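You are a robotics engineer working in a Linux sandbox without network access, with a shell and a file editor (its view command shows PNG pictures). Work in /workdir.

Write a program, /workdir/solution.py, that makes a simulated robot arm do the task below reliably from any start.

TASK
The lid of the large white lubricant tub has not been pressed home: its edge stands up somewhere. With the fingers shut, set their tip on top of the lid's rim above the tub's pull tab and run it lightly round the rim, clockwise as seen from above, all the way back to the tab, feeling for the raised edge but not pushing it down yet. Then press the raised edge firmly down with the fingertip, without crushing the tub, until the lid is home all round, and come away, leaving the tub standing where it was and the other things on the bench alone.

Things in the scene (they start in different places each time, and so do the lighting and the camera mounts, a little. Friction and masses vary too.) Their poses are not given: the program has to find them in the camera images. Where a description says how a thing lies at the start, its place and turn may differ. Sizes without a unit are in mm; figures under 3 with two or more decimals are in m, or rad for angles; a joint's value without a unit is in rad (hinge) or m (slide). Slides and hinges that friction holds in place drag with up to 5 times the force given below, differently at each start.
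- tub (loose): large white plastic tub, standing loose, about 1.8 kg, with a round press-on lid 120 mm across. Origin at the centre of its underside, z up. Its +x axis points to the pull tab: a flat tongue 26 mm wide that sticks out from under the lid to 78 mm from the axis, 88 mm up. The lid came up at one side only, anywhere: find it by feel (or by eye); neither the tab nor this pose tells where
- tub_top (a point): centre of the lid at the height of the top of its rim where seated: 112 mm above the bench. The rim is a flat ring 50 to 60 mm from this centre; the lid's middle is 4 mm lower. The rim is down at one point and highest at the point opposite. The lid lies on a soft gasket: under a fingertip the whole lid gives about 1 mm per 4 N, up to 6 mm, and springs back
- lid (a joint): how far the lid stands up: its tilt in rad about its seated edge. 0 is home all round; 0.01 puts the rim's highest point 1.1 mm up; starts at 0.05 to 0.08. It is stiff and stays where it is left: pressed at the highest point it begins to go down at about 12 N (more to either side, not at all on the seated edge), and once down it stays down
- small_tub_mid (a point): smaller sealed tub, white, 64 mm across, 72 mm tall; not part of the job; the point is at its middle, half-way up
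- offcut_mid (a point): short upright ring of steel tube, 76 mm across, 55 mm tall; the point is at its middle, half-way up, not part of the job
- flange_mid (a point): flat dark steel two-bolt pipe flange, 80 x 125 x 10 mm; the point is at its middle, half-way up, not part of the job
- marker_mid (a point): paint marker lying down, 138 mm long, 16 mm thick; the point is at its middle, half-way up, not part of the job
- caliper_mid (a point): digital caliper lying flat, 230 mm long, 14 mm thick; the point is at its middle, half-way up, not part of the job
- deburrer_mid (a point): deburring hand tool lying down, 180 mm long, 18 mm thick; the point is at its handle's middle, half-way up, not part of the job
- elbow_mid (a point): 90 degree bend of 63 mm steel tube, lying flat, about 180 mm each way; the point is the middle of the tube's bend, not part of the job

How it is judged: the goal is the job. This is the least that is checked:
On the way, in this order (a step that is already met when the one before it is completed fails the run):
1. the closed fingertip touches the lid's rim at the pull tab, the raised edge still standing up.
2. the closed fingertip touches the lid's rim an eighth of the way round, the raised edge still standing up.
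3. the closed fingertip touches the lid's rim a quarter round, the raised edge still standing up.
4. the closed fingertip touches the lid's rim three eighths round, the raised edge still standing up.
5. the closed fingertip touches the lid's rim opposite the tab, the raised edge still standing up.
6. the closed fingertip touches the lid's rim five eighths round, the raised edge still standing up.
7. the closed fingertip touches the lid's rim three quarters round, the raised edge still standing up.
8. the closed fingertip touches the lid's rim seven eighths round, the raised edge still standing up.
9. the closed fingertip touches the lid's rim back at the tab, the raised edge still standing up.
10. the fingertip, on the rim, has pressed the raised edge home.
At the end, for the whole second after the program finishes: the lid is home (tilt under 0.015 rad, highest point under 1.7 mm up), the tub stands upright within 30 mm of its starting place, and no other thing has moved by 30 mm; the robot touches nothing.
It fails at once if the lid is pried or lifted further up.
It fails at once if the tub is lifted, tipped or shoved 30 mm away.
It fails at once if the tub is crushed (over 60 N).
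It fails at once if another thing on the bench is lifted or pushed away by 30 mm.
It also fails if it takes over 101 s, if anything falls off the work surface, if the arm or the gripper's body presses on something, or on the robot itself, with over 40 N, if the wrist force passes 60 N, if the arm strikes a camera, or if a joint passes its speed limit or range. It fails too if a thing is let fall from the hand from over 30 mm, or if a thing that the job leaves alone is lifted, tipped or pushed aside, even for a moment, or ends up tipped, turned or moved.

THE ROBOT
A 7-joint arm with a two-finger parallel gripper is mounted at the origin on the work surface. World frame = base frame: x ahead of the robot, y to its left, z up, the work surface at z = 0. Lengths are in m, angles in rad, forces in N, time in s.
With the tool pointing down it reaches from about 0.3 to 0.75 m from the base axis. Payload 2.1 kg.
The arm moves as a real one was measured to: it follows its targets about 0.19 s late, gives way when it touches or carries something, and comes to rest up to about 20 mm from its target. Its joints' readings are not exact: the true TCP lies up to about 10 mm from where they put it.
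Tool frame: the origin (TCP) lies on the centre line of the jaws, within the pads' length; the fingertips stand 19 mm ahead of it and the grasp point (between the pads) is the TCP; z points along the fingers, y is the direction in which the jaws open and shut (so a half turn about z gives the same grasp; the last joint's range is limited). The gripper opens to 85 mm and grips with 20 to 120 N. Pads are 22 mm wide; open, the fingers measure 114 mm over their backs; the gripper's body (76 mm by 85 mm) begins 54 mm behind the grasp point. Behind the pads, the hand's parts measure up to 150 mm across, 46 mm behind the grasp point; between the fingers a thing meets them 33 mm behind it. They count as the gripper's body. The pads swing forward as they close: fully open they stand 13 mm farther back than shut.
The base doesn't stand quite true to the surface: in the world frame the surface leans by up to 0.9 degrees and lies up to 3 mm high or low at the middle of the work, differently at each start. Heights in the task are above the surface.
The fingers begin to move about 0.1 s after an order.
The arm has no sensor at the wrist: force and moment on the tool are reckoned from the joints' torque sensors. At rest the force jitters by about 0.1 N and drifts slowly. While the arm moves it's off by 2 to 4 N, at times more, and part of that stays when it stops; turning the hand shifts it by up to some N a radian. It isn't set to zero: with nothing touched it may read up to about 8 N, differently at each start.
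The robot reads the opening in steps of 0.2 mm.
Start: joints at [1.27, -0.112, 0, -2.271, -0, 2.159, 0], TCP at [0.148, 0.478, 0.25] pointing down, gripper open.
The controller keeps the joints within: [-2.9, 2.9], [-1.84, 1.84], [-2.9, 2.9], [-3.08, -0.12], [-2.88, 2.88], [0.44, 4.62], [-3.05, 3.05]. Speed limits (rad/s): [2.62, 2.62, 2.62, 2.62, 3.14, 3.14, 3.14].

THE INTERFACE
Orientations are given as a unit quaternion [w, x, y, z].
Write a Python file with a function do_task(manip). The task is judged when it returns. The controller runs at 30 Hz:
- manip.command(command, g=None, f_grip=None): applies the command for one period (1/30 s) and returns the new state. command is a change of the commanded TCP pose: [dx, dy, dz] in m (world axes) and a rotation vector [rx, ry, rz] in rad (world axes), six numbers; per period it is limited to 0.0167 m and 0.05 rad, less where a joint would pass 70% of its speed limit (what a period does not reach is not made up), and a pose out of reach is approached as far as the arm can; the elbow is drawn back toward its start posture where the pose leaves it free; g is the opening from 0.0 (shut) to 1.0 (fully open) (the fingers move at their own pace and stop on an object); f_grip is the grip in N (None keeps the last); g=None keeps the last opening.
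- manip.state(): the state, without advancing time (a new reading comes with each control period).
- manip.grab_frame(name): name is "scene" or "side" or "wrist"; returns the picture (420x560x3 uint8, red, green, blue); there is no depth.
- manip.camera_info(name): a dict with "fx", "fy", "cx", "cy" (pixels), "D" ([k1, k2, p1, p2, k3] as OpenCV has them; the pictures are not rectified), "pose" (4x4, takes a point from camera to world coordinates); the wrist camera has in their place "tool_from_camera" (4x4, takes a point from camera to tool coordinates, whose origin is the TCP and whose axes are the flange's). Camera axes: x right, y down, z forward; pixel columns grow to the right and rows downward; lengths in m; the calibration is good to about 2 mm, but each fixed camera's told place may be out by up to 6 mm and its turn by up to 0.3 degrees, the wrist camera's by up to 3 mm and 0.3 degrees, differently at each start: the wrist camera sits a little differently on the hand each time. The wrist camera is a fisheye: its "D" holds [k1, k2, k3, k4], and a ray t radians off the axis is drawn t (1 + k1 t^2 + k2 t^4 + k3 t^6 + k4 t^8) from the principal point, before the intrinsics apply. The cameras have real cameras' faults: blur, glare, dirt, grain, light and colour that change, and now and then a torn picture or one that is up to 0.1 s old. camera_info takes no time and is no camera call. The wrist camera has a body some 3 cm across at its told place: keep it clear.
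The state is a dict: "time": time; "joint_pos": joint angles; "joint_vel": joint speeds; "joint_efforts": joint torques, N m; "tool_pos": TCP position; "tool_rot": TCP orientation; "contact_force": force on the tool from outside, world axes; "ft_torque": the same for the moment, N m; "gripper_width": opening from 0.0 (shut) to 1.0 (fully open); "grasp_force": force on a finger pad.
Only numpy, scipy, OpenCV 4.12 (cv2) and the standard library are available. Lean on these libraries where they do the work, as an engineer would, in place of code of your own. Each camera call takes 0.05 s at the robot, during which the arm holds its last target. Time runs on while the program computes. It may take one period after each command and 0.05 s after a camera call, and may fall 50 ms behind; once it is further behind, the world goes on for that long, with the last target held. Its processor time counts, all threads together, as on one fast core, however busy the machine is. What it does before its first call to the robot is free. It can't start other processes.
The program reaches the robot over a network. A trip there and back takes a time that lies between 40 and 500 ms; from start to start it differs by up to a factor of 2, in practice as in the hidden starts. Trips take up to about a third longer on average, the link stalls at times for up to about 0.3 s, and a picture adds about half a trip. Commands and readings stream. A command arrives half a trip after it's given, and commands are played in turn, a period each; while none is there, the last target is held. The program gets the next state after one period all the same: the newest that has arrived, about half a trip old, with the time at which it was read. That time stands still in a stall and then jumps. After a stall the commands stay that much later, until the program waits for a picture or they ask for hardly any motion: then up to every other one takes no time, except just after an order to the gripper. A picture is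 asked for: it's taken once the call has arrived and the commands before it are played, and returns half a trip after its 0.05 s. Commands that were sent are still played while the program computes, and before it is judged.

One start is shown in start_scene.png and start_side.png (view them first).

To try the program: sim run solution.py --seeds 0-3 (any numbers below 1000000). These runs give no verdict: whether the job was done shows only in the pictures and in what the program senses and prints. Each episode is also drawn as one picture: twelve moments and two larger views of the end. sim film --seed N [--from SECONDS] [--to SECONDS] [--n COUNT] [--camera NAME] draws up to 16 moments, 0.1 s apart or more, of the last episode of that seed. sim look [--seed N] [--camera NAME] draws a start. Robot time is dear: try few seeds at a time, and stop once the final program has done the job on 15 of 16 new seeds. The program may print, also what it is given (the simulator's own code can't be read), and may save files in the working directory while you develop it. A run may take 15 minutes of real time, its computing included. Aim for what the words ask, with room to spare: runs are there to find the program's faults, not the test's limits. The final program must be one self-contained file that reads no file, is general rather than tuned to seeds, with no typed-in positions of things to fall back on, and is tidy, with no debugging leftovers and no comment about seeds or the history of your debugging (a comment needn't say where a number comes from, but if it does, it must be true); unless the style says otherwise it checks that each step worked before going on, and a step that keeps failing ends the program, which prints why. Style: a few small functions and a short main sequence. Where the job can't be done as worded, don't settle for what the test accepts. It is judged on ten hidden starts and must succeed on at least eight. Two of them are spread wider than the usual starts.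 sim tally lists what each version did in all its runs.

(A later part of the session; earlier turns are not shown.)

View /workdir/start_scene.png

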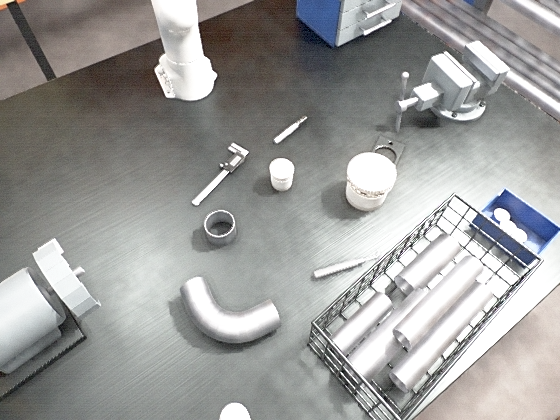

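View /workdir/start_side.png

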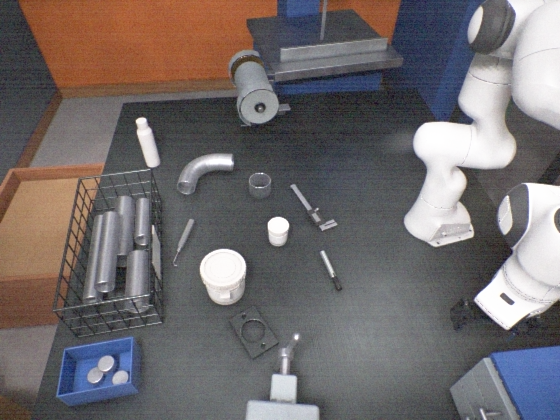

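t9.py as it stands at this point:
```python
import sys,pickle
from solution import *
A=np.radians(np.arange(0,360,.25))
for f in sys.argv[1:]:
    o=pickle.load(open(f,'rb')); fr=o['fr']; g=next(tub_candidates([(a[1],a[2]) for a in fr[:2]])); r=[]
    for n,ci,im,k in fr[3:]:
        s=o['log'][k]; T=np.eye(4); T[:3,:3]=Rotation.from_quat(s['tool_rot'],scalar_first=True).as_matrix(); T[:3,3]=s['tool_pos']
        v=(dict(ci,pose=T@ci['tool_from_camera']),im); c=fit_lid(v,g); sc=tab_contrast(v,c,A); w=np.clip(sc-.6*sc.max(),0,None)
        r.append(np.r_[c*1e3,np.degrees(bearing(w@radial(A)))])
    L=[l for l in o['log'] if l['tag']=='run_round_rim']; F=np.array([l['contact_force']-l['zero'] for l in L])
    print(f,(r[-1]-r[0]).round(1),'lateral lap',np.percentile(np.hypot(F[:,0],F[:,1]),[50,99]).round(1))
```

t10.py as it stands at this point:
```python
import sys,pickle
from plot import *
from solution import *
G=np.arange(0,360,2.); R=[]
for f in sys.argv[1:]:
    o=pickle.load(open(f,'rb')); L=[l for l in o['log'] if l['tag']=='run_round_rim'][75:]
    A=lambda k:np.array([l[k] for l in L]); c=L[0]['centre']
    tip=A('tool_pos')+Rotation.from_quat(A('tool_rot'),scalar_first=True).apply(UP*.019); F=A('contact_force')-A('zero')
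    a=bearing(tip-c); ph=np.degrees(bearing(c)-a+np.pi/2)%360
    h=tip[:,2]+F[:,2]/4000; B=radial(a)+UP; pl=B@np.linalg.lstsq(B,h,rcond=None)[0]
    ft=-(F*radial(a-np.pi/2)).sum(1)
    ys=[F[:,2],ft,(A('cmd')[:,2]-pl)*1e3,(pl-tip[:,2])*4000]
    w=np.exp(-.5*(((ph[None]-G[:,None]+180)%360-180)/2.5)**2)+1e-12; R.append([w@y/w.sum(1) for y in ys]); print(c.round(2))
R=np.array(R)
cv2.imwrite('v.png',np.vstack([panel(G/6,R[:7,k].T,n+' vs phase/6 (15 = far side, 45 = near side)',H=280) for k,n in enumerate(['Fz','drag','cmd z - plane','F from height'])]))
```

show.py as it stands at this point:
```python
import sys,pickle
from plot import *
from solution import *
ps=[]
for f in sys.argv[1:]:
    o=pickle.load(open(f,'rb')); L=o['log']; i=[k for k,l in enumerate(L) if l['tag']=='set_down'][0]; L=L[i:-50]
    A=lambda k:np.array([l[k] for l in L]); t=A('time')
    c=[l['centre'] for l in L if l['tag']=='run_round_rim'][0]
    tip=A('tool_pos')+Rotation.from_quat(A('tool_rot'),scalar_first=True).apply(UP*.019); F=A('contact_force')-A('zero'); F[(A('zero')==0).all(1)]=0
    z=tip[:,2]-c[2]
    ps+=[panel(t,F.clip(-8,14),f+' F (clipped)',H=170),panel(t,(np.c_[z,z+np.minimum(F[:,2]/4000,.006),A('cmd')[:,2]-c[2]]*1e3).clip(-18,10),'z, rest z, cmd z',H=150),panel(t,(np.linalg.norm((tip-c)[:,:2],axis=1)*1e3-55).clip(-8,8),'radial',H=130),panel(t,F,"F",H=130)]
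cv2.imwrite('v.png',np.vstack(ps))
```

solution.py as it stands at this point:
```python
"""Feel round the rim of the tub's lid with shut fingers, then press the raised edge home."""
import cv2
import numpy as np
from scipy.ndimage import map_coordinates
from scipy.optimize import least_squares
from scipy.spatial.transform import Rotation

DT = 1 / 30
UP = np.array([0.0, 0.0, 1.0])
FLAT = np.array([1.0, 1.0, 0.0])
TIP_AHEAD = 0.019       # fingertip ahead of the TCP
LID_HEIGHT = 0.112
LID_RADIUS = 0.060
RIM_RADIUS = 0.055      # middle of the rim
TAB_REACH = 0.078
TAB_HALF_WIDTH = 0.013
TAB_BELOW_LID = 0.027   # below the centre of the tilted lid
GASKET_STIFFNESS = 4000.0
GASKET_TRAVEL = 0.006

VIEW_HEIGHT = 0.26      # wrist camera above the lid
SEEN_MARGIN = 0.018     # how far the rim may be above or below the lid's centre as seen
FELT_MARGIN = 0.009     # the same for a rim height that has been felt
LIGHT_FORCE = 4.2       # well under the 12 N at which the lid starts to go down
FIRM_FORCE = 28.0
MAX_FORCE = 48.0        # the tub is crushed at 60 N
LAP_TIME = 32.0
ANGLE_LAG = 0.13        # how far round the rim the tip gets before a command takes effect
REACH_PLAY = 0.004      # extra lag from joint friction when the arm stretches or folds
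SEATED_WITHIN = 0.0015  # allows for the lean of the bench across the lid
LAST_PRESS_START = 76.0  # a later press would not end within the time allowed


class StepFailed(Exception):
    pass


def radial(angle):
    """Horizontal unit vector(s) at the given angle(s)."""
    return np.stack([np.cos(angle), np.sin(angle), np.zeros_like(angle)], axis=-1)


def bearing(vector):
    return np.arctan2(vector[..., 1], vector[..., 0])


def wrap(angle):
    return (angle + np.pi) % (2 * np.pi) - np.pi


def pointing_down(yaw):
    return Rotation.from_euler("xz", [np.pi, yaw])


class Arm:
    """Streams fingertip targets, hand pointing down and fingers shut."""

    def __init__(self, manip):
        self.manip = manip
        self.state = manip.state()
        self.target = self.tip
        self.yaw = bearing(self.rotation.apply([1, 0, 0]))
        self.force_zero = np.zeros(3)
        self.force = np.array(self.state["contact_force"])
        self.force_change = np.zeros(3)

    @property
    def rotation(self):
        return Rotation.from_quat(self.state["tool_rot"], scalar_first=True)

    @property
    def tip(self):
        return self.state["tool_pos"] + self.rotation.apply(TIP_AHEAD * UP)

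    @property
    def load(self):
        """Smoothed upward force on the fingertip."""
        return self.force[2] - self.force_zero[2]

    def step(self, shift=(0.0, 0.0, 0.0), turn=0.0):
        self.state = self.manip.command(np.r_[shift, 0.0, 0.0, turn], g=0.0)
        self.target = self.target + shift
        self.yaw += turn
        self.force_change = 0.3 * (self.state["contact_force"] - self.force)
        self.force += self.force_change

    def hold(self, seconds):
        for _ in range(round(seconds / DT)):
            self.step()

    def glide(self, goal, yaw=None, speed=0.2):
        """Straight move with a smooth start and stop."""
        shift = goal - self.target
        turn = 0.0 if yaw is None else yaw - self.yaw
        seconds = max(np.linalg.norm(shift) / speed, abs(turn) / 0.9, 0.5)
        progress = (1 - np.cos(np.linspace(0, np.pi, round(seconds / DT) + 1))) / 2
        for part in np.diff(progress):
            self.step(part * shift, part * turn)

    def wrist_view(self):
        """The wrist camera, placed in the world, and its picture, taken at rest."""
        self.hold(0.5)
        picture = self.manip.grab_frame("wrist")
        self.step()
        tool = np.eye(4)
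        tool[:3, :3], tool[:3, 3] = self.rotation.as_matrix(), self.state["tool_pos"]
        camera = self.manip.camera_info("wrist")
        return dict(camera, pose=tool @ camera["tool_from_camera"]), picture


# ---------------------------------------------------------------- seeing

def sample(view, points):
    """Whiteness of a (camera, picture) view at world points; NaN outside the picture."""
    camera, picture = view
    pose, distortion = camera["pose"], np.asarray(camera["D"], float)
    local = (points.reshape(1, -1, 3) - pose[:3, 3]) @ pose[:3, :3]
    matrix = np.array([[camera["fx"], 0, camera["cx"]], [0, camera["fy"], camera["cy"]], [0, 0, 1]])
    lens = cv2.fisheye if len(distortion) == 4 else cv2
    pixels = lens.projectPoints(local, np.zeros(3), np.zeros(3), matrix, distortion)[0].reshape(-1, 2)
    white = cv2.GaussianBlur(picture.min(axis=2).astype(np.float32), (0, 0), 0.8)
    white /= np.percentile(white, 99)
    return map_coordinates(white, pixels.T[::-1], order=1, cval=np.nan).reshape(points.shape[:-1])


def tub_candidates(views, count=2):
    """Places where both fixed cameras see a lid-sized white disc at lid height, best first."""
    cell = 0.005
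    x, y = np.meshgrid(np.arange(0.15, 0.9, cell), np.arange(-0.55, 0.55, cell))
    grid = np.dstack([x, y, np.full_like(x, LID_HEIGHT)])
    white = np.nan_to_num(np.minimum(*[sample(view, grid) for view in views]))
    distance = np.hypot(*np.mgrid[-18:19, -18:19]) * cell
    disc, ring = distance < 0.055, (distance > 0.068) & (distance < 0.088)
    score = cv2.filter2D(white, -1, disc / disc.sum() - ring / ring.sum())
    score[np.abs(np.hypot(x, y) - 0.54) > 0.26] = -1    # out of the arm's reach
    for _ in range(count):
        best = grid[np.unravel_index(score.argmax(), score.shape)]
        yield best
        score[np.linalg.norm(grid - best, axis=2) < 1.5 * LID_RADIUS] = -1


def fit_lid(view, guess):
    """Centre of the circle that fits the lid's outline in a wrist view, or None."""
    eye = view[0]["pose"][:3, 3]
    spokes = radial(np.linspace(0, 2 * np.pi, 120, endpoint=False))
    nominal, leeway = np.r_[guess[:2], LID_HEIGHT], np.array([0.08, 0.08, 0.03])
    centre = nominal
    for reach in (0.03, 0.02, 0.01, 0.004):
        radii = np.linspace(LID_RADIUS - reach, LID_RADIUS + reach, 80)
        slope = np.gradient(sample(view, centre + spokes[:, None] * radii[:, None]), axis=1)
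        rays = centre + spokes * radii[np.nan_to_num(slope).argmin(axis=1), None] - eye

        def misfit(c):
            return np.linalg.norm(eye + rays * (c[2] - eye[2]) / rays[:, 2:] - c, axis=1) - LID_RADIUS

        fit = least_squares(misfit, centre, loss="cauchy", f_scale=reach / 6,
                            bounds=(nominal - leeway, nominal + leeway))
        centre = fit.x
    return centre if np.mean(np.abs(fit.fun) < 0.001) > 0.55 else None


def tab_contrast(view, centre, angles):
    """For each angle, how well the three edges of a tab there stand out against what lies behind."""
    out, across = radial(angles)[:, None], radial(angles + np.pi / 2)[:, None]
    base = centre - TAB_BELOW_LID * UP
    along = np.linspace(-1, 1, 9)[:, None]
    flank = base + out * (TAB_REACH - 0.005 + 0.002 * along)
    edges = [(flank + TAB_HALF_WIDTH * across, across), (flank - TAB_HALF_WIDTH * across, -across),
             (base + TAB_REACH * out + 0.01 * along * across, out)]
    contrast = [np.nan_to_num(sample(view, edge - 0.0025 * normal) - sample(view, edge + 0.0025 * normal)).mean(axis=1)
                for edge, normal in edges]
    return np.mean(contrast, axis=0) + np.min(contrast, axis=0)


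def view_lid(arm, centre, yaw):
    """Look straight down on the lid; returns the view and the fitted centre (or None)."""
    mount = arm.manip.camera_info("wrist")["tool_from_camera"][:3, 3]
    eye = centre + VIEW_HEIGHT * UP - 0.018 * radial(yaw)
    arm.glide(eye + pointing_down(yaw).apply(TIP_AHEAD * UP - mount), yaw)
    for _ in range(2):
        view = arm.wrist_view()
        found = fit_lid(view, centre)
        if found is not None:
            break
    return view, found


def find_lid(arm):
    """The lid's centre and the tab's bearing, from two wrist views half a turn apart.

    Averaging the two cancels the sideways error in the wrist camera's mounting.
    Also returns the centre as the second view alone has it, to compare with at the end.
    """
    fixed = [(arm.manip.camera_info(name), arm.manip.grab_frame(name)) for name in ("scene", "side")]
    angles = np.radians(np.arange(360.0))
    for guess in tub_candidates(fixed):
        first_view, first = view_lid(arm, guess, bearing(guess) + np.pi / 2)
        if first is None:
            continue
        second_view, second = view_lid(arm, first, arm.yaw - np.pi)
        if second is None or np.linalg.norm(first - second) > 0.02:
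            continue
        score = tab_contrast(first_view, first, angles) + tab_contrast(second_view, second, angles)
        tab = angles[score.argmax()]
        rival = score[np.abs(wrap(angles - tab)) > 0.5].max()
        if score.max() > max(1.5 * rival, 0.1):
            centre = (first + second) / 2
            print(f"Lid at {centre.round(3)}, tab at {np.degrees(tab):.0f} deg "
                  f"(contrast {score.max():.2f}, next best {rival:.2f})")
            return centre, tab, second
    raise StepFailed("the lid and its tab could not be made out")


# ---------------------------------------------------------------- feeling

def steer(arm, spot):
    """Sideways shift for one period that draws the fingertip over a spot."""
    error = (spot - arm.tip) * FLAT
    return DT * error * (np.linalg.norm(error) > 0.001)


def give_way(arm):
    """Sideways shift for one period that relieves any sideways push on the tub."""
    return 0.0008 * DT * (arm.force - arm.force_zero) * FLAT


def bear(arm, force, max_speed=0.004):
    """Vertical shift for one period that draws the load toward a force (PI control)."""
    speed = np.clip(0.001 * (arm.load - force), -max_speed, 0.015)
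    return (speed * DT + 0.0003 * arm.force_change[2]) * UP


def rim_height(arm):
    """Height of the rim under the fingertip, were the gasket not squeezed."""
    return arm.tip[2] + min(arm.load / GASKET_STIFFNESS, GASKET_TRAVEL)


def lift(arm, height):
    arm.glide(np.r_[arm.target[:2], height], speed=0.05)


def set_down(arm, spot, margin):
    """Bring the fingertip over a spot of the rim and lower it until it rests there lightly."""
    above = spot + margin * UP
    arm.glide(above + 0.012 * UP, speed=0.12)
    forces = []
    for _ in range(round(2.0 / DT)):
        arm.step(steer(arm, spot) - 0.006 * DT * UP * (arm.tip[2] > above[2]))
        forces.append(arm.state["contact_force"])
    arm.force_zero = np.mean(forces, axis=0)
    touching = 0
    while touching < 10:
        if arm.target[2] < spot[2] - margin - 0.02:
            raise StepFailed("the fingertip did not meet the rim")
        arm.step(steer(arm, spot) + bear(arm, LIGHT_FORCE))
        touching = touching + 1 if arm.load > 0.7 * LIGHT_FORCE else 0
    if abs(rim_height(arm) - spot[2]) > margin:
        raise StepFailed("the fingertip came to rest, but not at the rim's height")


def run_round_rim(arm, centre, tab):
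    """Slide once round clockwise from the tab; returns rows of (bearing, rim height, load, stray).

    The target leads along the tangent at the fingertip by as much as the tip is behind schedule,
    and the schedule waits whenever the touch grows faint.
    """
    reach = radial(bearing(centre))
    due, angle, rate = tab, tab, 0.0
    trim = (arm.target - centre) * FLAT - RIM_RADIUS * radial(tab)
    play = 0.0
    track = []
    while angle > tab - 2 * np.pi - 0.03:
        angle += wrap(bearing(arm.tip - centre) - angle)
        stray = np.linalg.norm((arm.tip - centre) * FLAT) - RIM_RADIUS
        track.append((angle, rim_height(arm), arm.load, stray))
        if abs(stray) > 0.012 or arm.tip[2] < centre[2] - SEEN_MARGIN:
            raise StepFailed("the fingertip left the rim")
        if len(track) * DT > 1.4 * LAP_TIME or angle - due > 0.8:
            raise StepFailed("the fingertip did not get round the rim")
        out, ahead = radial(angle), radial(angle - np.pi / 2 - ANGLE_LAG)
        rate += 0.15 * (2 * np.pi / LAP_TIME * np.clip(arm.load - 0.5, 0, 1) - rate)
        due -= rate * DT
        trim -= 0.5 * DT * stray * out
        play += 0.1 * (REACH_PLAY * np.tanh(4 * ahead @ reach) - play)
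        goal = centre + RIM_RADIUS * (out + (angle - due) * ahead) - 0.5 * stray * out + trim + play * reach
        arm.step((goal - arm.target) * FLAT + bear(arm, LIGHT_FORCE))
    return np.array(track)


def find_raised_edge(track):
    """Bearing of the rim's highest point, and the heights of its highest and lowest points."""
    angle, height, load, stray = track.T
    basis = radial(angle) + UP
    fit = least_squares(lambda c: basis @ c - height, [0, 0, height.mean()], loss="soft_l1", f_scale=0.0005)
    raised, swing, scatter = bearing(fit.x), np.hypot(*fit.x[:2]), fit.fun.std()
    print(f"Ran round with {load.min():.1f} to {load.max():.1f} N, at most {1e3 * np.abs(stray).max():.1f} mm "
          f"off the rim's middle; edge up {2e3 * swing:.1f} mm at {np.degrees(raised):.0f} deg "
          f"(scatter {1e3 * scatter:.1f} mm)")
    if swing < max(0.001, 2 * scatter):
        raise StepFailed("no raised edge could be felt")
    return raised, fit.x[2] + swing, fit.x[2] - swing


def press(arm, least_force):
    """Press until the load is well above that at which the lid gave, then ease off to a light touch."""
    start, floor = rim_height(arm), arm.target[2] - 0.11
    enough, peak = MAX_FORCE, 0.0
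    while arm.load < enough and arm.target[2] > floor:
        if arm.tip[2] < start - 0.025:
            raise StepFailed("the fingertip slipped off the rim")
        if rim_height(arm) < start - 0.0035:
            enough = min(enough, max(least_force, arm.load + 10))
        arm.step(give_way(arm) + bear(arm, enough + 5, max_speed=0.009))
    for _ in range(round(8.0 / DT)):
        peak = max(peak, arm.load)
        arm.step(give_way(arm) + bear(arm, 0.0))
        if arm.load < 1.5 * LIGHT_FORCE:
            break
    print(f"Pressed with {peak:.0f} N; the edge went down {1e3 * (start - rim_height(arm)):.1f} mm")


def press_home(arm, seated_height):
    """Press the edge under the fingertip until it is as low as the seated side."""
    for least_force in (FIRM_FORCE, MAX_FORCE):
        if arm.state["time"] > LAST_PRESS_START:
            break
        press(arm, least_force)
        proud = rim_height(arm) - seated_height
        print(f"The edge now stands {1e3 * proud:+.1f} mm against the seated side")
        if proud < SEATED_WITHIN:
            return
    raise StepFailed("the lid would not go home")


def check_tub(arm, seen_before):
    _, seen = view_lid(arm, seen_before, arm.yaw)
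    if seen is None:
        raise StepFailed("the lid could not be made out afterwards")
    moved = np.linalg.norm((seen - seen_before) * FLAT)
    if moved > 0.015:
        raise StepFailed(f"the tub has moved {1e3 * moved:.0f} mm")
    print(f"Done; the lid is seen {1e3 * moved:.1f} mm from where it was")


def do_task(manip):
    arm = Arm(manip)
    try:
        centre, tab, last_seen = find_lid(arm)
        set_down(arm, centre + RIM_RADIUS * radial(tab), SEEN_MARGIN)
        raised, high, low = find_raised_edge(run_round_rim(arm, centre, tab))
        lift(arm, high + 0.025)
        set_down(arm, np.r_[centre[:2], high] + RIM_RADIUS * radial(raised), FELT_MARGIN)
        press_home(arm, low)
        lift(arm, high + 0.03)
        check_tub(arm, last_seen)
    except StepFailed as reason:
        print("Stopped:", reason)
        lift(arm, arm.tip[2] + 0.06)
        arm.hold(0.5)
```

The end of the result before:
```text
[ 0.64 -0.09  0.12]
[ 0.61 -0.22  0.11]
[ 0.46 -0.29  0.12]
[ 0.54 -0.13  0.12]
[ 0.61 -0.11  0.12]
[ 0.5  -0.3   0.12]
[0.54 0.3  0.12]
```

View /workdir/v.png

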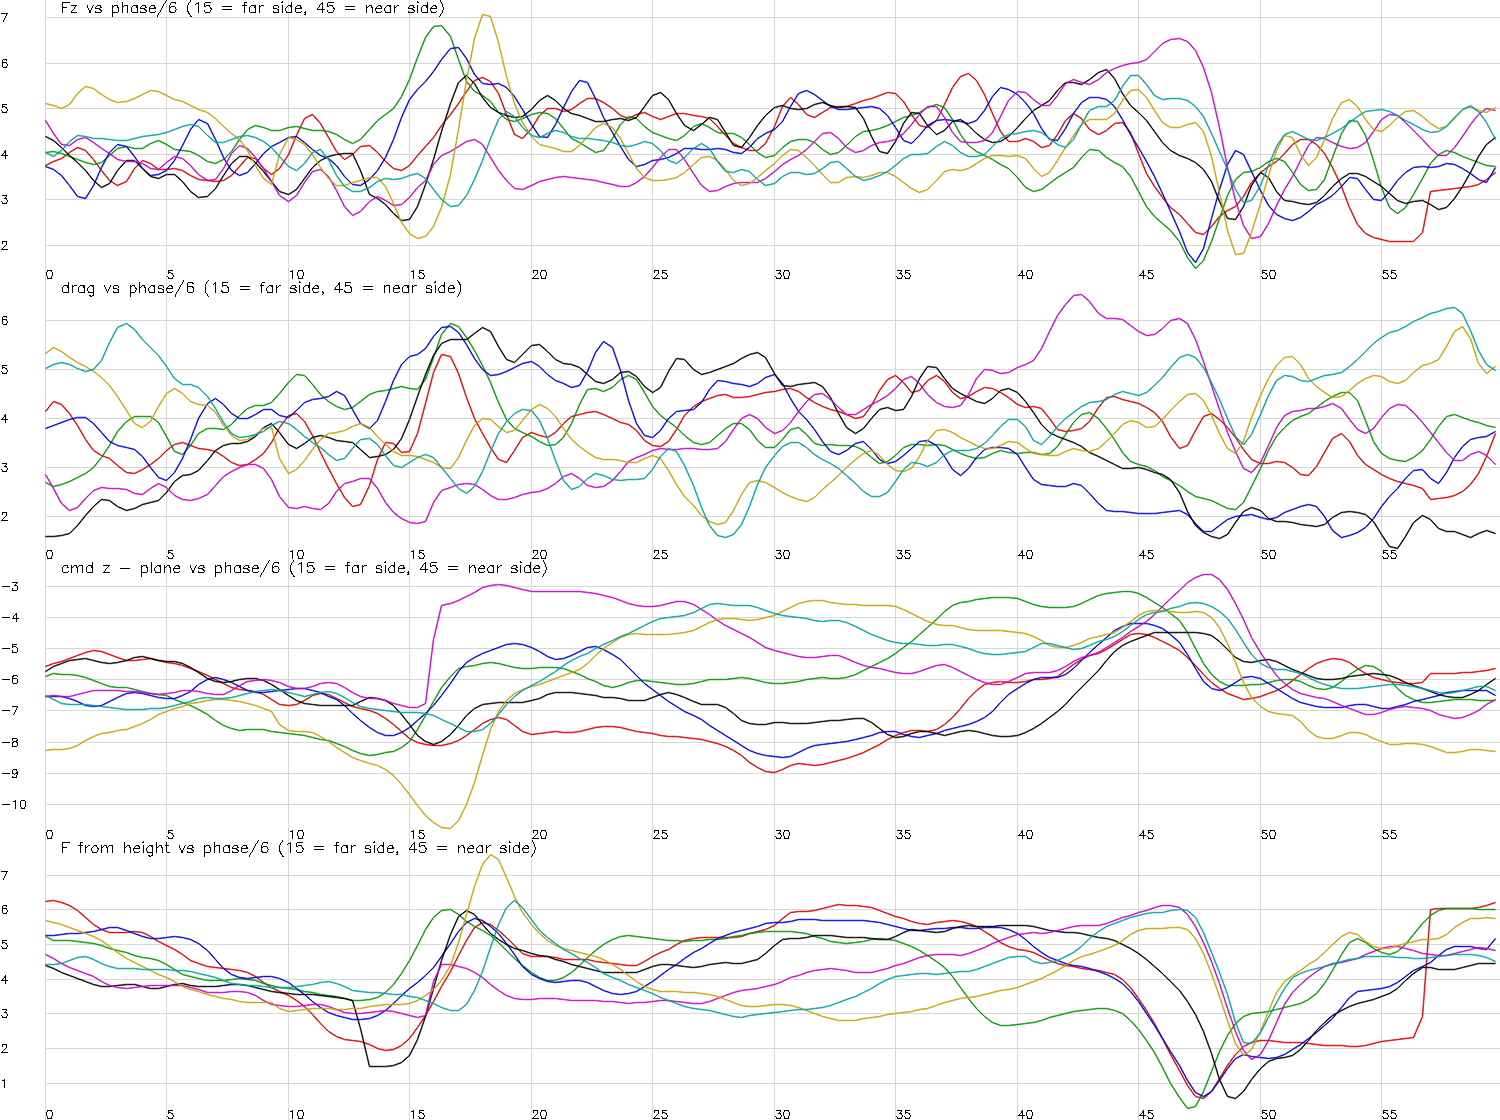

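```bash
cd /workdir; cp solution.py v6.py; python3 - <<'E'
s=open('solution.py').read()
def rep(a,b):
    global s
    assert s.count(a)==1,a
    s=s.replace(a,b)
rep("LIGHT_FORCE = 4.2       # well under the 12 N at which the lid starts to go down\n","TOUCH_FORCE = 4.0       # well under the 12 N at which the lid starts to go down\nSLIDE_FORCE = 2.8       # lighter still, so that the tip does not drag the tub round\n")
rep("SEATED_WITHIN =","HEIGHT_PLAY = 0.0012    # joint friction also holds the tip up as the arm stretches, down as it folds\nSEATED_WITHIN =")
rep("steer(arm, spot) + bear(arm, LIGHT_FORCE)","steer(arm, spot) + bear(arm, TOUCH_FORCE)")
rep("0.7 * LIGHT_FORCE","0.6 * TOUCH_FORCE")
rep("1.5 * LIGHT_FORCE","1.5 * TOUCH_FORCE")
rep("2 * np.pi - 0.03:","2 * np.pi - 0.08:")
rep("arm.load - 0.5, 0, 1","arm.load - 0.2, 0, 1")
rep("    play = 0.0\n","    play, sink = 0.0, 0.0\n")
rep("        arm.step((goal - arm.target) * FLAT + bear(arm, LIGHT_FORCE))","""        sink_more = 0.15 * (HEIGHT_PLAY * np.tanh(8 * radial(angle - np.pi / 2 + ANGLE_LAG) @ reach) - sink)
        sink += sink_more
        arm.step((goal - arm.target) * FLAT + bear(arm, SLIDE_FORCE) - sink_more * UP)""")
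open('solution.py','w').write(s)
E
mv d/r_* old/; cat solution.py wrap.py > dev.py; sim run dev.py --seeds 4 | grep -v drawn;  sim run dev.py --seeds 100 | grep -v drawn; sim run dev.py --seeds 7 | grep -v drawn; python3 t9.py d/r_*; python3 t10.py d/r_*; cp v.png v1.png; python3 show.py d/r_*
```

View /workdir/v1.png

View /workdir/v.png

```text
seed 4: ran (77.44 s, 0.25 s of it while the program computed)
  peaks (forces smoothed over 0.04 s; joint_speed as a share of its limit): {'wrist_N': 27.42, 'joint_speed': 0.42}
  printed:
    Lid at [ 0.638 -0.088  0.117], tab at 115 deg (contrast 2.68, next best 0.07)
    Ran round with 0.4 to 5.0 N, at most 3.8 mm off the rim's middle; edge up 8.9 mm at -145 deg (scatter 0.2 mm)
    Pressed with 29 N; the edge went down 10.8 mm
    The edge now stands -1.3 mm against the seated side
    Done; the lid is seen 1.0 mm from where it was
    d/r_1799219455373.pkl
1 run
seed 100: ran (74.94 s, 0.23 s of it while the program computed)
  peaks (forces smoothed over 0.04 s; joint_speed as a share of its limit): {'wrist_N': 29.95, 'joint_speed': 0.42}
  printed:
    Lid at [ 0.56  -0.206  0.116], tab at 230 deg (contrast 2.49, next best 0.20)
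    Ran round with -0.0 to 5.4 N, at most 2.6 mm off the rim's middle; edge up 7.9 mm at -105 deg (scatter 0.3 mm)
    Pressed with 30 N; the edge went down 9.8 mm
    The edge now stands -2.2 mm against the seated side
    Done; the lid is seen 1.0 mm from where it was
    d/r_1799219540167.pkl
1 run
seed 7: ran (77.68 s, 0.24 s of it while the program computed)
  peaks (forces smoothed over 0.04 s; joint_speed as a share of its limit): {'wrist_N': 28.36, 'joint_speed': 0.41}
  printed:
    Lid at [ 0.504 -0.301  0.116], tab at 8 deg (contrast 2.30, next best 0.06)
    Ran round with 0.2 to 4.6 N, at most 3.7 mm off the rim's middle; edge up 8.4 mm at -8 deg (scatter 0.2 mm)
    Pressed with 29 N; the edge went down 9.3 mm
    The edge now stands -0.4 mm against the seated side
    Done; the lid is seen 0.8 mm from where it was
    d/r_1799219614293.pkl
1 run
d/r_1799219455373.pkl [ 0.6 -0.7 -8.9  0.1] lateral lap [3.1 4.7]
d/r_1799219540167.pkl [-0.7 -0.7 -4.8 -0. ] lateral lap [2.8 4.6]
d/r_1799219614293.pkl [-0.6 -0.5 -3.9 -0.1] lateral lap [2.9 5. ]
[ 0.64 -0.09  0.12]
[ 0.56 -0.21  0.12]
[ 0.5  -0.3   0.12]
```

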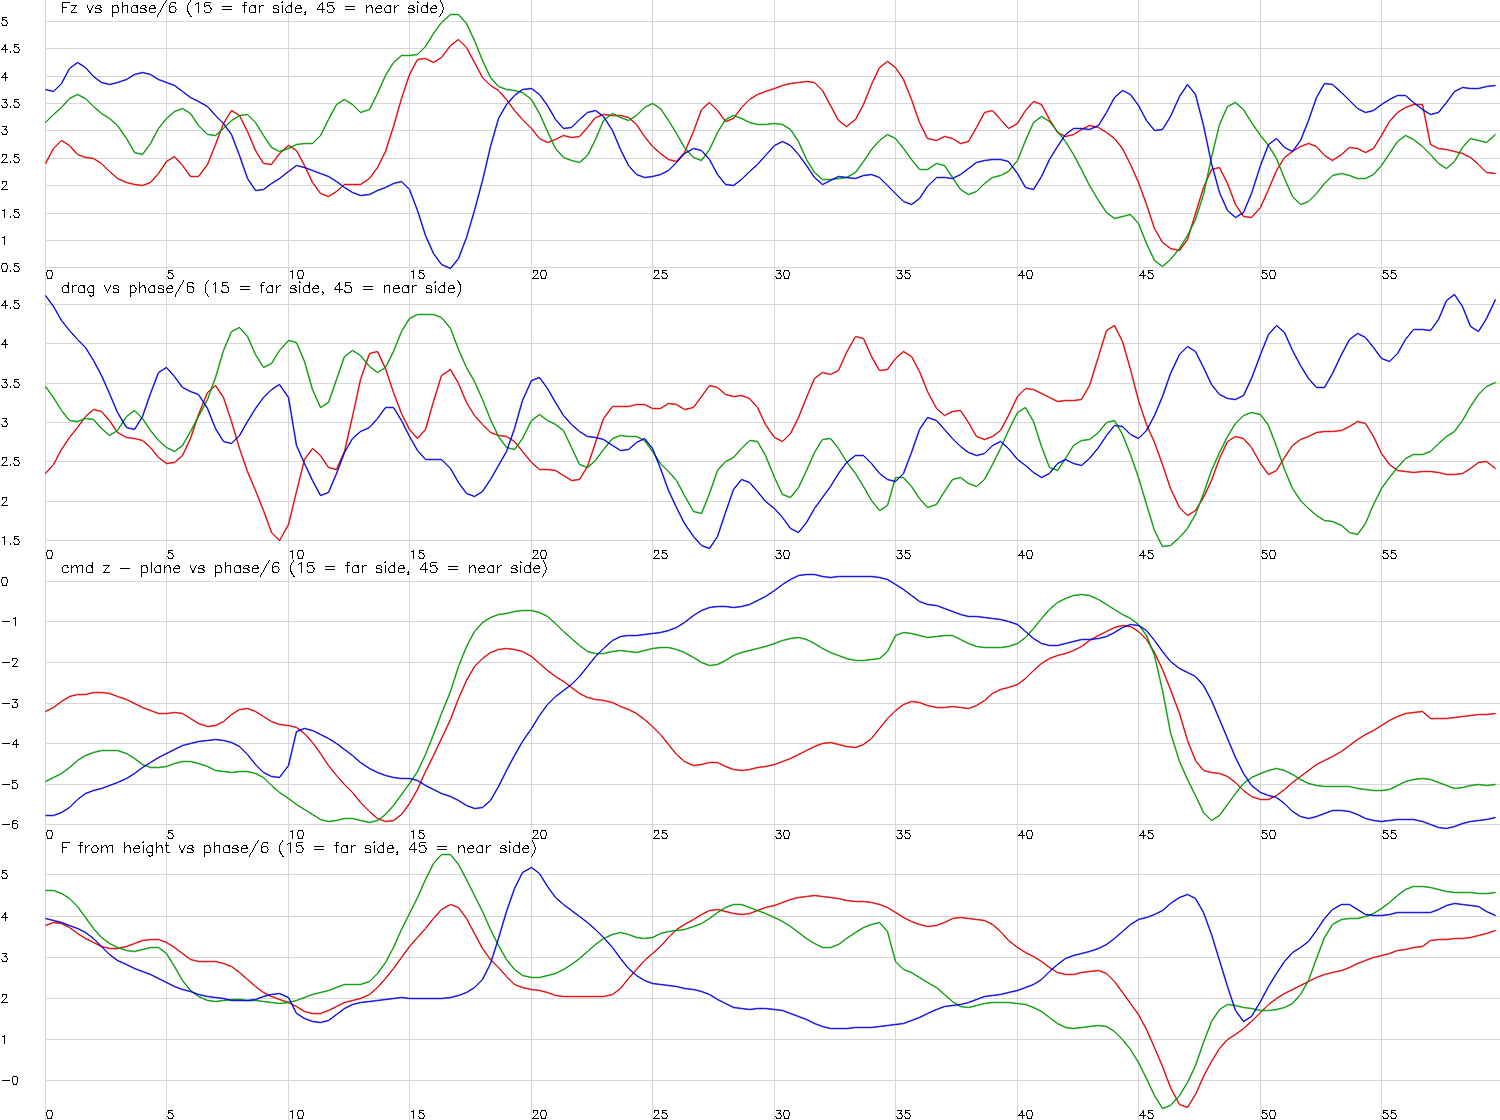

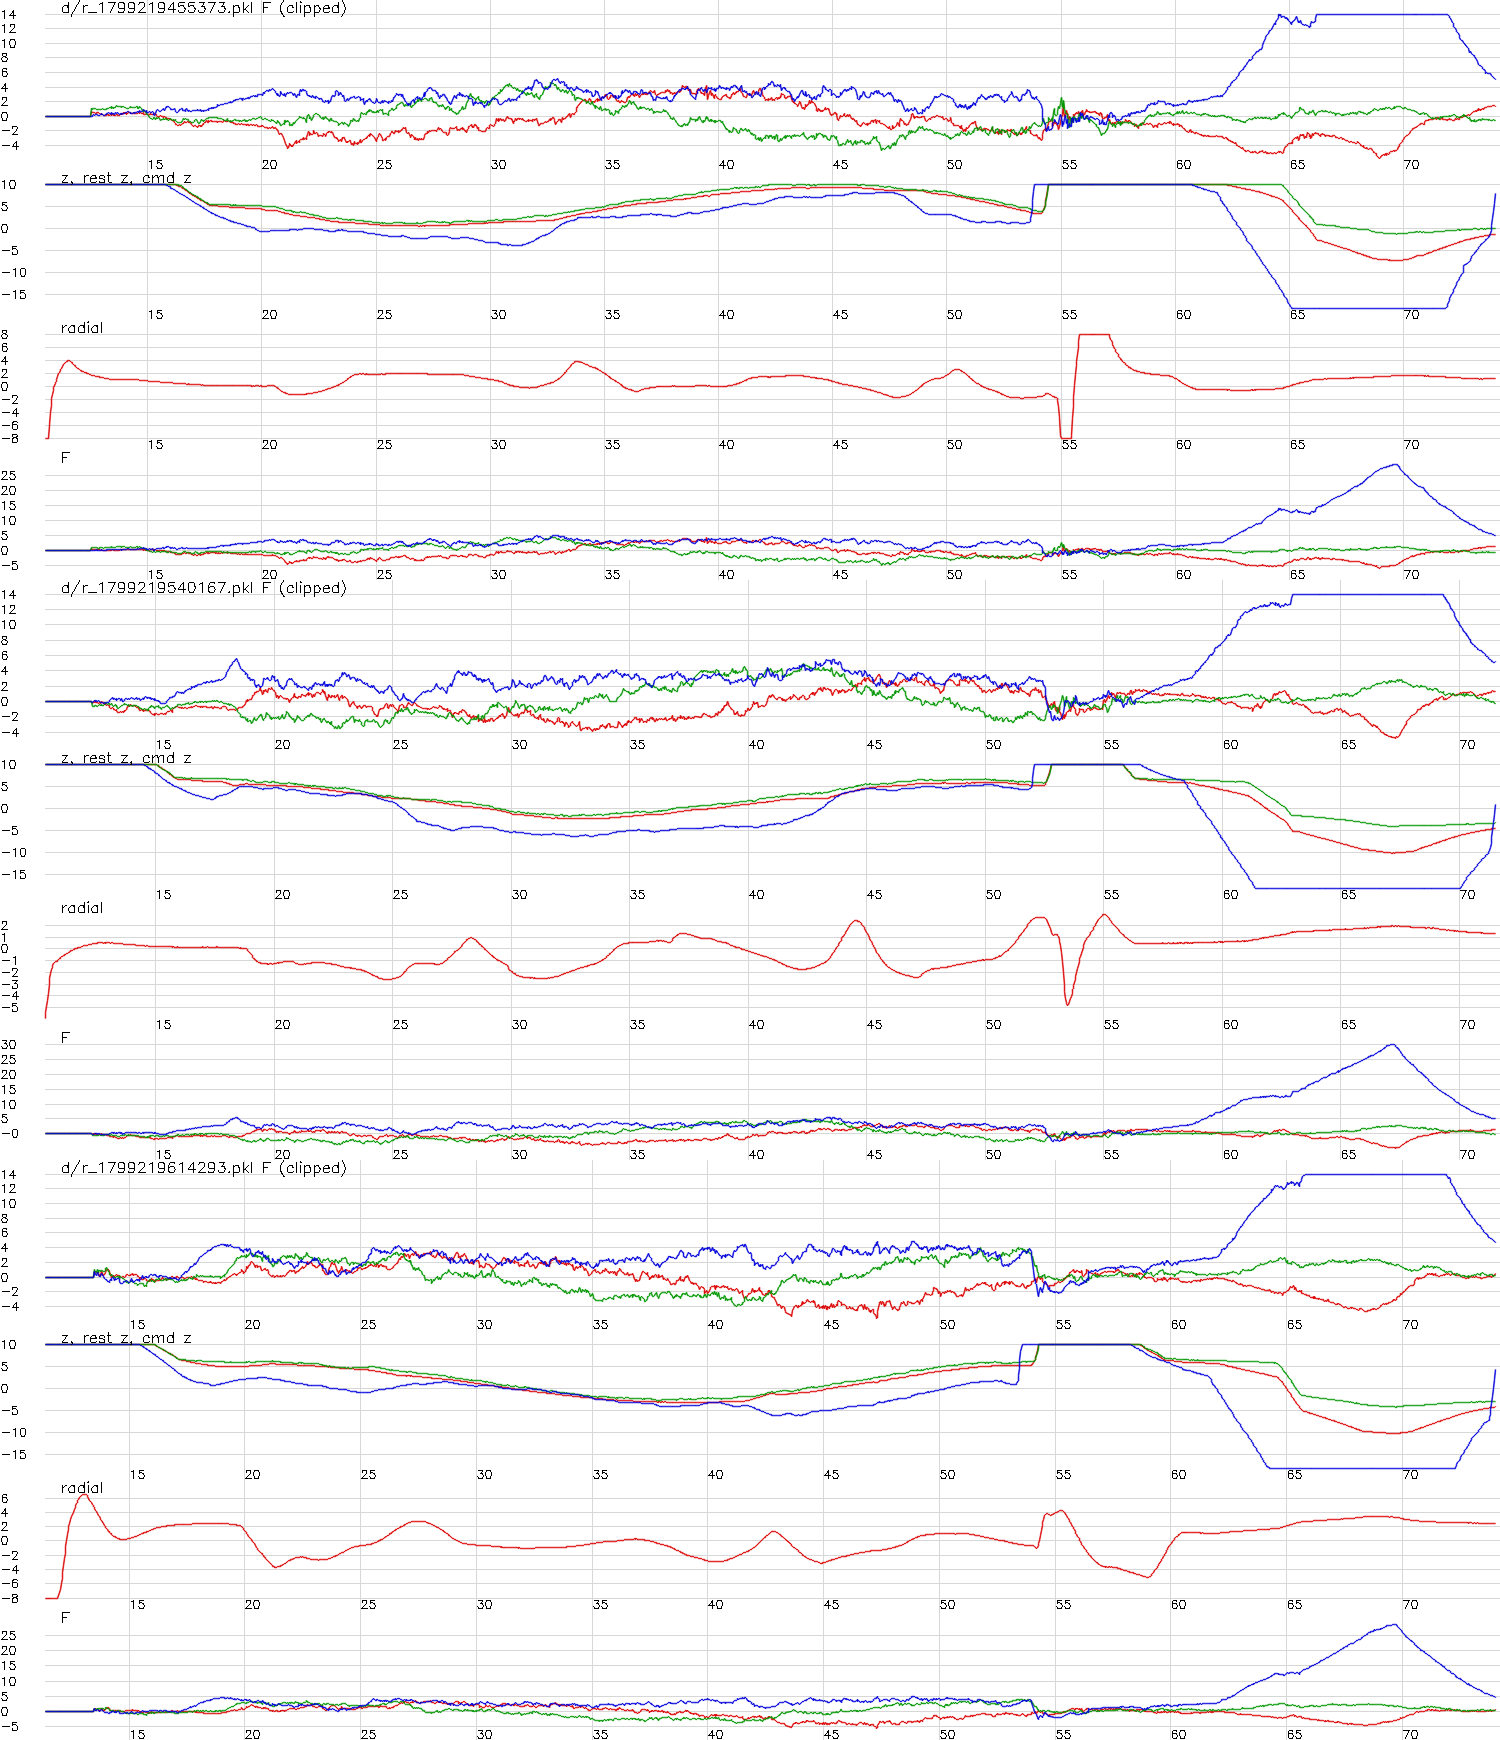

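```bash
cd /workdir; sed -i 's/^SLIDE_FORCE = 2.8 /SLIDE_FORCE = 3.1 /' solution.py; sim run solution.py --seeds 200-207 | grep -v drawn
```

```text
seed 200: ran (78.9 s, 0.12 s of it while the program computed)
  peaks (forces smoothed over 0.04 s; joint_speed as a share of its limit): {'wrist_N': 28.78, 'joint_speed': 0.41}
  printed:
    Lid at [ 0.614 -0.026  0.119], tab at 216 deg (contrast 1.38, next best 0.02)
    Ran round with 1.2 to 5.0 N, at most 5.0 mm off the rim's middle; edge up 9.3 mm at -4 deg (scatter 0.3 mm)
    Pressed with 30 N; the edge went down 9.2 mm
    The edge now stands +0.2 mm against the seated side
    Done; the lid is seen 1.1 mm from where it was
seed 201: ran (78.15 s, 0.12 s of it while the program computed)
  peaks (forces smoothed over 0.04 s; joint_speed as a share of its limit): {'wrist_N': 30.59, 'joint_speed': 0.41}
  printed:
    Lid at [0.658 0.083 0.115], tab at 172 deg (contrast 2.93, next best 0.14)
    Ran round with 0.3 to 5.6 N, at most 4.0 mm off the rim's middle; edge up 5.4 mm at -73 deg (scatter 0.3 mm)
    Pressed with 29 N; the edge went down 8.6 mm
    The edge now stands -3.3 mm against the seated side
    Done; the lid is seen 0.8 mm from where it was
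seed 202: ran (75.08 s, 0.12 s of it while the program computed)
  peaks (forces smoothed over 0.04 s; joint_speed as a share of its limit): {'wrist_N': 28.48, 'joint_speed': 0.41}
  printed:
    Lid at [0.512 0.227 0.115], tab at 116 deg (contrast 1.51, next best 0.06)
    Ran round with 0.8 to 4.6 N, at most 2.5 mm off the rim's middle; edge up 8.2 mm at 58 deg (scatter 0.2 mm)
    Pressed with 29 N; the edge went down 9.7 mm
    The edge now stands -1.1 mm against the seated side
    Done; the lid is seen 0.5 mm from where it was
seed 203: ran (76.54 s, 0.12 s of it while the program computed)
  peaks (forces smoothed over 0.04 s; joint_speed as a share of its limit): {'wrist_N': 29.35, 'joint_speed': 0.43}
  printed:
    Lid at [0.517 0.297 0.115], tab at 200 deg (contrast 1.67, next best 0.02)
    Ran round with 1.0 to 5.4 N, at most 4.0 mm off the rim's middle; edge up 8.3 mm at 81 deg (scatter 0.2 mm)
    Pressed with 29 N; the edge went down 10.6 mm
    The edge now stands -2.3 mm against the seated side
    Done; the lid is seen 0.6 mm from where it was
seed 204: ran (74.58 s, 0.12 s of it while the program computed)
  peaks (forces smoothed over 0.04 s; joint_speed as a share of its limit): {'wrist_N': 28.35, 'joint_speed': 0.42}
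  printed:
    Lid at [0.531 0.208 0.119], tab at 241 deg (contrast 2.64, next best 0.02)
    Ran round with 1.5 to 5.4 N, at most 5.6 mm off the rim's middle; edge up 6.4 mm at 118 deg (scatter 0.1 mm)
    Pressed with 29 N; the edge went down 8.1 mm
    The edge now stands -1.3 mm against the seated side
    Done; the lid is seen 0.3 mm from where it was
seed 205: ran (78.0 s, 0.12 s of it while the program computed)
  peaks (forces smoothed over 0.04 s; joint_speed as a share of its limit): {'wrist_N': 32.06, 'joint_speed': 0.41}
  printed:
    Lid at [ 0.488 -0.167  0.117], tab at 353 deg (contrast 1.89, next best 0.04)
    Ran round with 1.3 to 5.0 N, at most 3.6 mm off the rim's middle; edge up 8.0 mm at 111 deg (scatter 0.1 mm)
    Pressed with 32 N; the edge went down 10.1 mm
    The edge now stands -2.5 mm against the seated side
    Done; the lid is seen 1.0 mm from where it was
seed 206: ran (75.13 s, 0.13 s of it while the program computed)
  peaks (forces smoothed over 0.04 s; joint_speed as a share of its limit): {'wrist_N': 28.45, 'joint_speed': 0.42}
  printed:
    Lid at [0.568 0.194 0.114], tab at 349 deg (contrast 1.80, next best 0.04)
    Ran round with 1.3 to 5.7 N, at most 3.0 mm off the rim's middle; edge up 6.2 mm at -163 deg (scatter 0.2 mm)
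    Pressed with 29 N; the edge went down 10.1 mm
    The edge now stands -3.6 mm against the seated side
    Done; the lid is seen 0.9 mm from where it was
seed 207: ran (73.84 s, 0.13 s of it while the program computed)
  peaks (forces smoothed over 0.04 s; joint_speed as a share of its limit): {'wrist_N': 28.67, 'joint_speed': 0.41}
  printed:
    Lid at [ 0.491 -0.16   0.119], tab at 104 deg (contrast 2.52, next best 0.03)
    Ran round with 1.5 to 5.0 N, at most 3.9 mm off the rim's middle; edge up 5.8 mm at 119 deg (scatter 0.1 mm)
    Pressed with 29 N; the edge went down 7.7 mm
    The edge now stands -1.4 mm against the seated side
    Done; the lid is seen 0.9 mm from where it was
8 run
```

```bash
cd /workdir; sim run solution.py --seeds 208-215; sim tally | tail -2
```

```text
seed 208: ran (77.93 s, 0.12 s of it while the program computed)
  peaks (forces smoothed over 0.04 s; joint_speed as a share of its limit): {'wrist_N': 30.13, 'joint_speed': 0.41}
  printed:
    Lid at [0.644 0.087 0.121], tab at 22 deg (contrast 1.35, next best 0.29)
    Ran round with -0.2 to 4.5 N, at most 2.7 mm off the rim's middle; edge up 7.8 mm at -66 deg (scatter 0.3 mm)
    Pressed with 30 N; the edge went down 11.2 mm
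    The edge now stands -3.3 mm against the seated side
    Done; the lid is seen 1.4 mm from where it was
seed 209: ran (76.95 s, 0.12 s of it while the program computed)
  peaks (forces smoothed over 0.04 s; joint_speed as a share of its limit): {'wrist_N': 28.89, 'joint_speed': 0.41}
  printed:
    Lid at [ 0.566 -0.228  0.121], tab at 157 deg (contrast 2.17, next best 0.05)
    Ran round with 1.0 to 4.8 N, at most 3.8 mm off the rim's middle; edge up 7.9 mm at 87 deg (scatter 0.1 mm)
    Pressed with 29 N; the edge went down 10.4 mm
    The edge now stands -2.3 mm against the seated side
    Done; the lid is seen 0.5 mm from where it was
seed 210: ran (76.52 s, 0.12 s of it while the program computed)
  peaks (forces smoothed over 0.04 s; joint_speed as a share of its limit): {'wrist_N': 30.63, 'joint_speed': 0.42}
  printed:
    Lid at [0.584 0.119 0.115], tab at 44 deg (contrast 2.36, next best 0.07)
    Ran round with 1.5 to 4.6 N, at most 3.5 mm off the rim's middle; edge up 7.0 mm at 178 deg (scatter 0.1 mm)
    Pressed with 31 N; the edge went down 9.9 mm
    The edge now stands -2.4 mm against the seated side
    Done; the lid is seen 0.9 mm from where it was
seed 211: ran (75.5 s, 0.12 s of it while the program computed)
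  peaks (forces smoothed over 0.04 s; joint_speed as a share of its limit): {'wrist_N': 30.44, 'joint_speed': 0.4}
  printed:
    Lid at [ 0.454 -0.124  0.114], tab at 110 deg (contrast 1.95, next best 0.12)
    Ran round with 1.1 to 5.6 N, at most 3.8 mm off the rim's middle; edge up 6.7 mm at 82 deg (scatter 0.2 mm)
    Pressed with 29 N; the edge went down 8.1 mm
    The edge now stands -1.5 mm against the seated side
    Done; the lid is seen 0.9 mm from where it was
seed 212: ran (74.1 s, 0.13 s of it while the program computed)
  peaks (forces smoothed over 0.04 s; joint_speed as a share of its limit): {'wrist_N': 30.22, 'joint_speed': 0.41}
  printed:
    Lid at [0.492 0.08  0.118], tab at 140 deg (contrast 2.61, next best 0.08)
    Ran round with 1.6 to 4.7 N, at most 3.6 mm off the rim's middle; edge up 4.0 mm at 151 deg (scatter 0.1 mm)
    Pressed with 32 N; the edge went down 7.6 mm
    The edge now stands -3.2 mm against the seated side
    Done; the lid is seen 0.5 mm from where it was
seed 213: ran (77.78 s, 0.13 s of it while the program computed)
  peaks (forces smoothed over 0.04 s; joint_speed as a share of its limit): {'wrist_N': 29.54, 'joint_speed': 0.41}
  printed:
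    Lid at [ 0.603 -0.225  0.12 ], tab at 62 deg (contrast 1.93, next best 0.14)
    Ran round with 1.3 to 5.0 N, at most 2.9 mm off the rim's middle; edge up 7.9 mm at 11 deg (scatter 0.2 mm)
    Pressed with 30 N; the edge went down 8.3 mm
    The edge now stands -0.5 mm against the seated side
    Done; the lid is seen 0.4 mm from where it was
seed 214: ran (76.99 s, 0.13 s of it while the program computed)
  peaks (forces smoothed over 0.04 s; joint_speed as a share of its limit): {'wrist_N': 30.12, 'joint_speed': 0.41}
  printed:
    Lid at [ 0.49  -0.159  0.116], tab at 358 deg (contrast 2.20, next best 0.04)
    Ran round with 1.0 to 5.4 N, at most 3.5 mm off the rim's middle; edge up 8.8 mm at 50 deg (scatter 0.2 mm)
    Pressed with 30 N; the edge went down 9.6 mm
    The edge now stands -0.6 mm against the seated side
    Done; the lid is seen 0.3 mm from where it was
seed 215: ran (75.57 s, 0.13 s of it while the program computed)
  peaks (forces smoothed over 0.04 s; joint_speed as a share of its limit): {'wrist_N': 29.29, 'joint_speed': 0.41}
  printed:
    Lid at [ 0.575 -0.123  0.116], tab at 197 deg (contrast 1.60, next best 0.05)
    Ran round with 0.1 to 6.3 N, at most 5.5 mm off the rim's middle; edge up 9.7 mm at -121 deg (scatter 0.3 mm)
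    Pressed with 29 N; the edge went down 10.8 mm
    The edge now stands -1.3 mm against the seated side
    Done; the lid is seen 1.6 mm from where it was
seed 208 drawn, picture: /workdir/pics/film_47_208.png
seed 209 drawn, picture: /workdir/pics/film_47_209.png
seed 210 drawn, picture: /workdir/pics/film_47_210.png
seed 211 drawn, picture: /workdir/pics/film_47_211.png
seed 212 drawn, picture: /workdir/pics/film_47_212.png
seed 213 drawn, picture: /workdir/pics/film_47_213.png
seed 214 drawn, picture: /workdir/pics/film_47_214.png
seed 215 drawn, picture: /workdir/pics/film_47_215.png
8 run
version 7, dev.py: 3 runs, on seeds 4,7,100; peak wrist force 30 N, highest fall 0 mm, largest shift of a thing to be left alone 0 mm
version 8, solution.py as it stands: 16 runs, on seeds 200-215; peak wrist force 32 N, highest fall 0 mm, largest shift of a thing to be left alone 0 mm
```

View /workdir/pics/film_47_212.png

```bash
cd /workdir; rm -rf d old __pycache__ t?.py t10.py p0.py p1.py base.py kin.py plot.py show.py wrap.py dev.py v*.png v6.py; ls; grep -n "LIGHT_FORCE\|HOVER\|seed" solution.py; sim tally | tail -1
```

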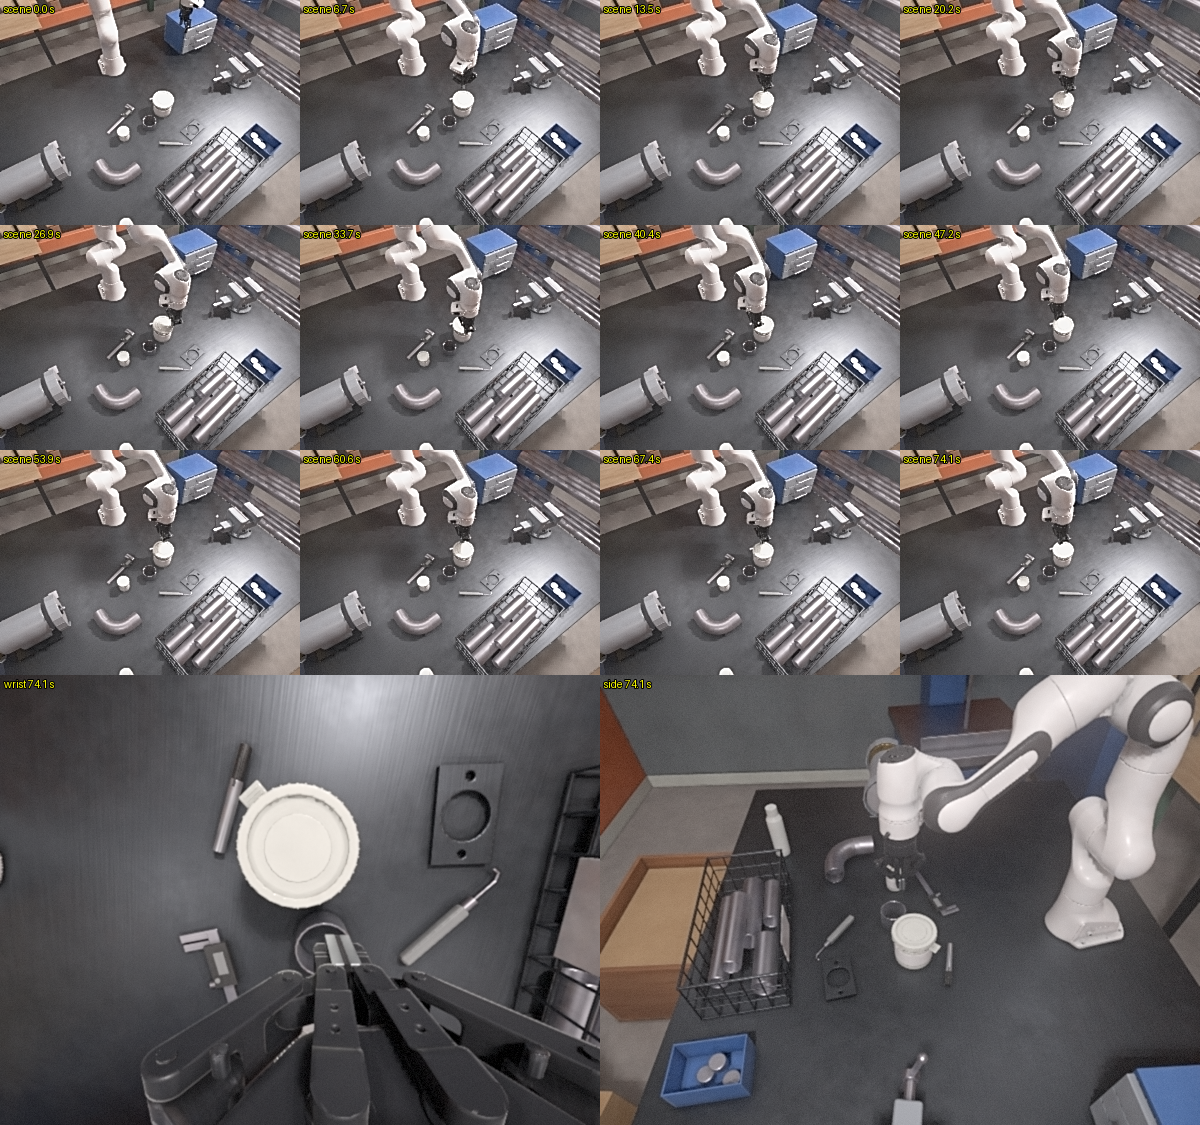

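```text
pics
solution.py
start_scene.png
start_side.png
version 8, solution.py as it stands: 16 runs, on seeds 200-215; peak wrist force 32 N, highest fall 0 mm, largest shift of a thing to be left alone 0 mm
```

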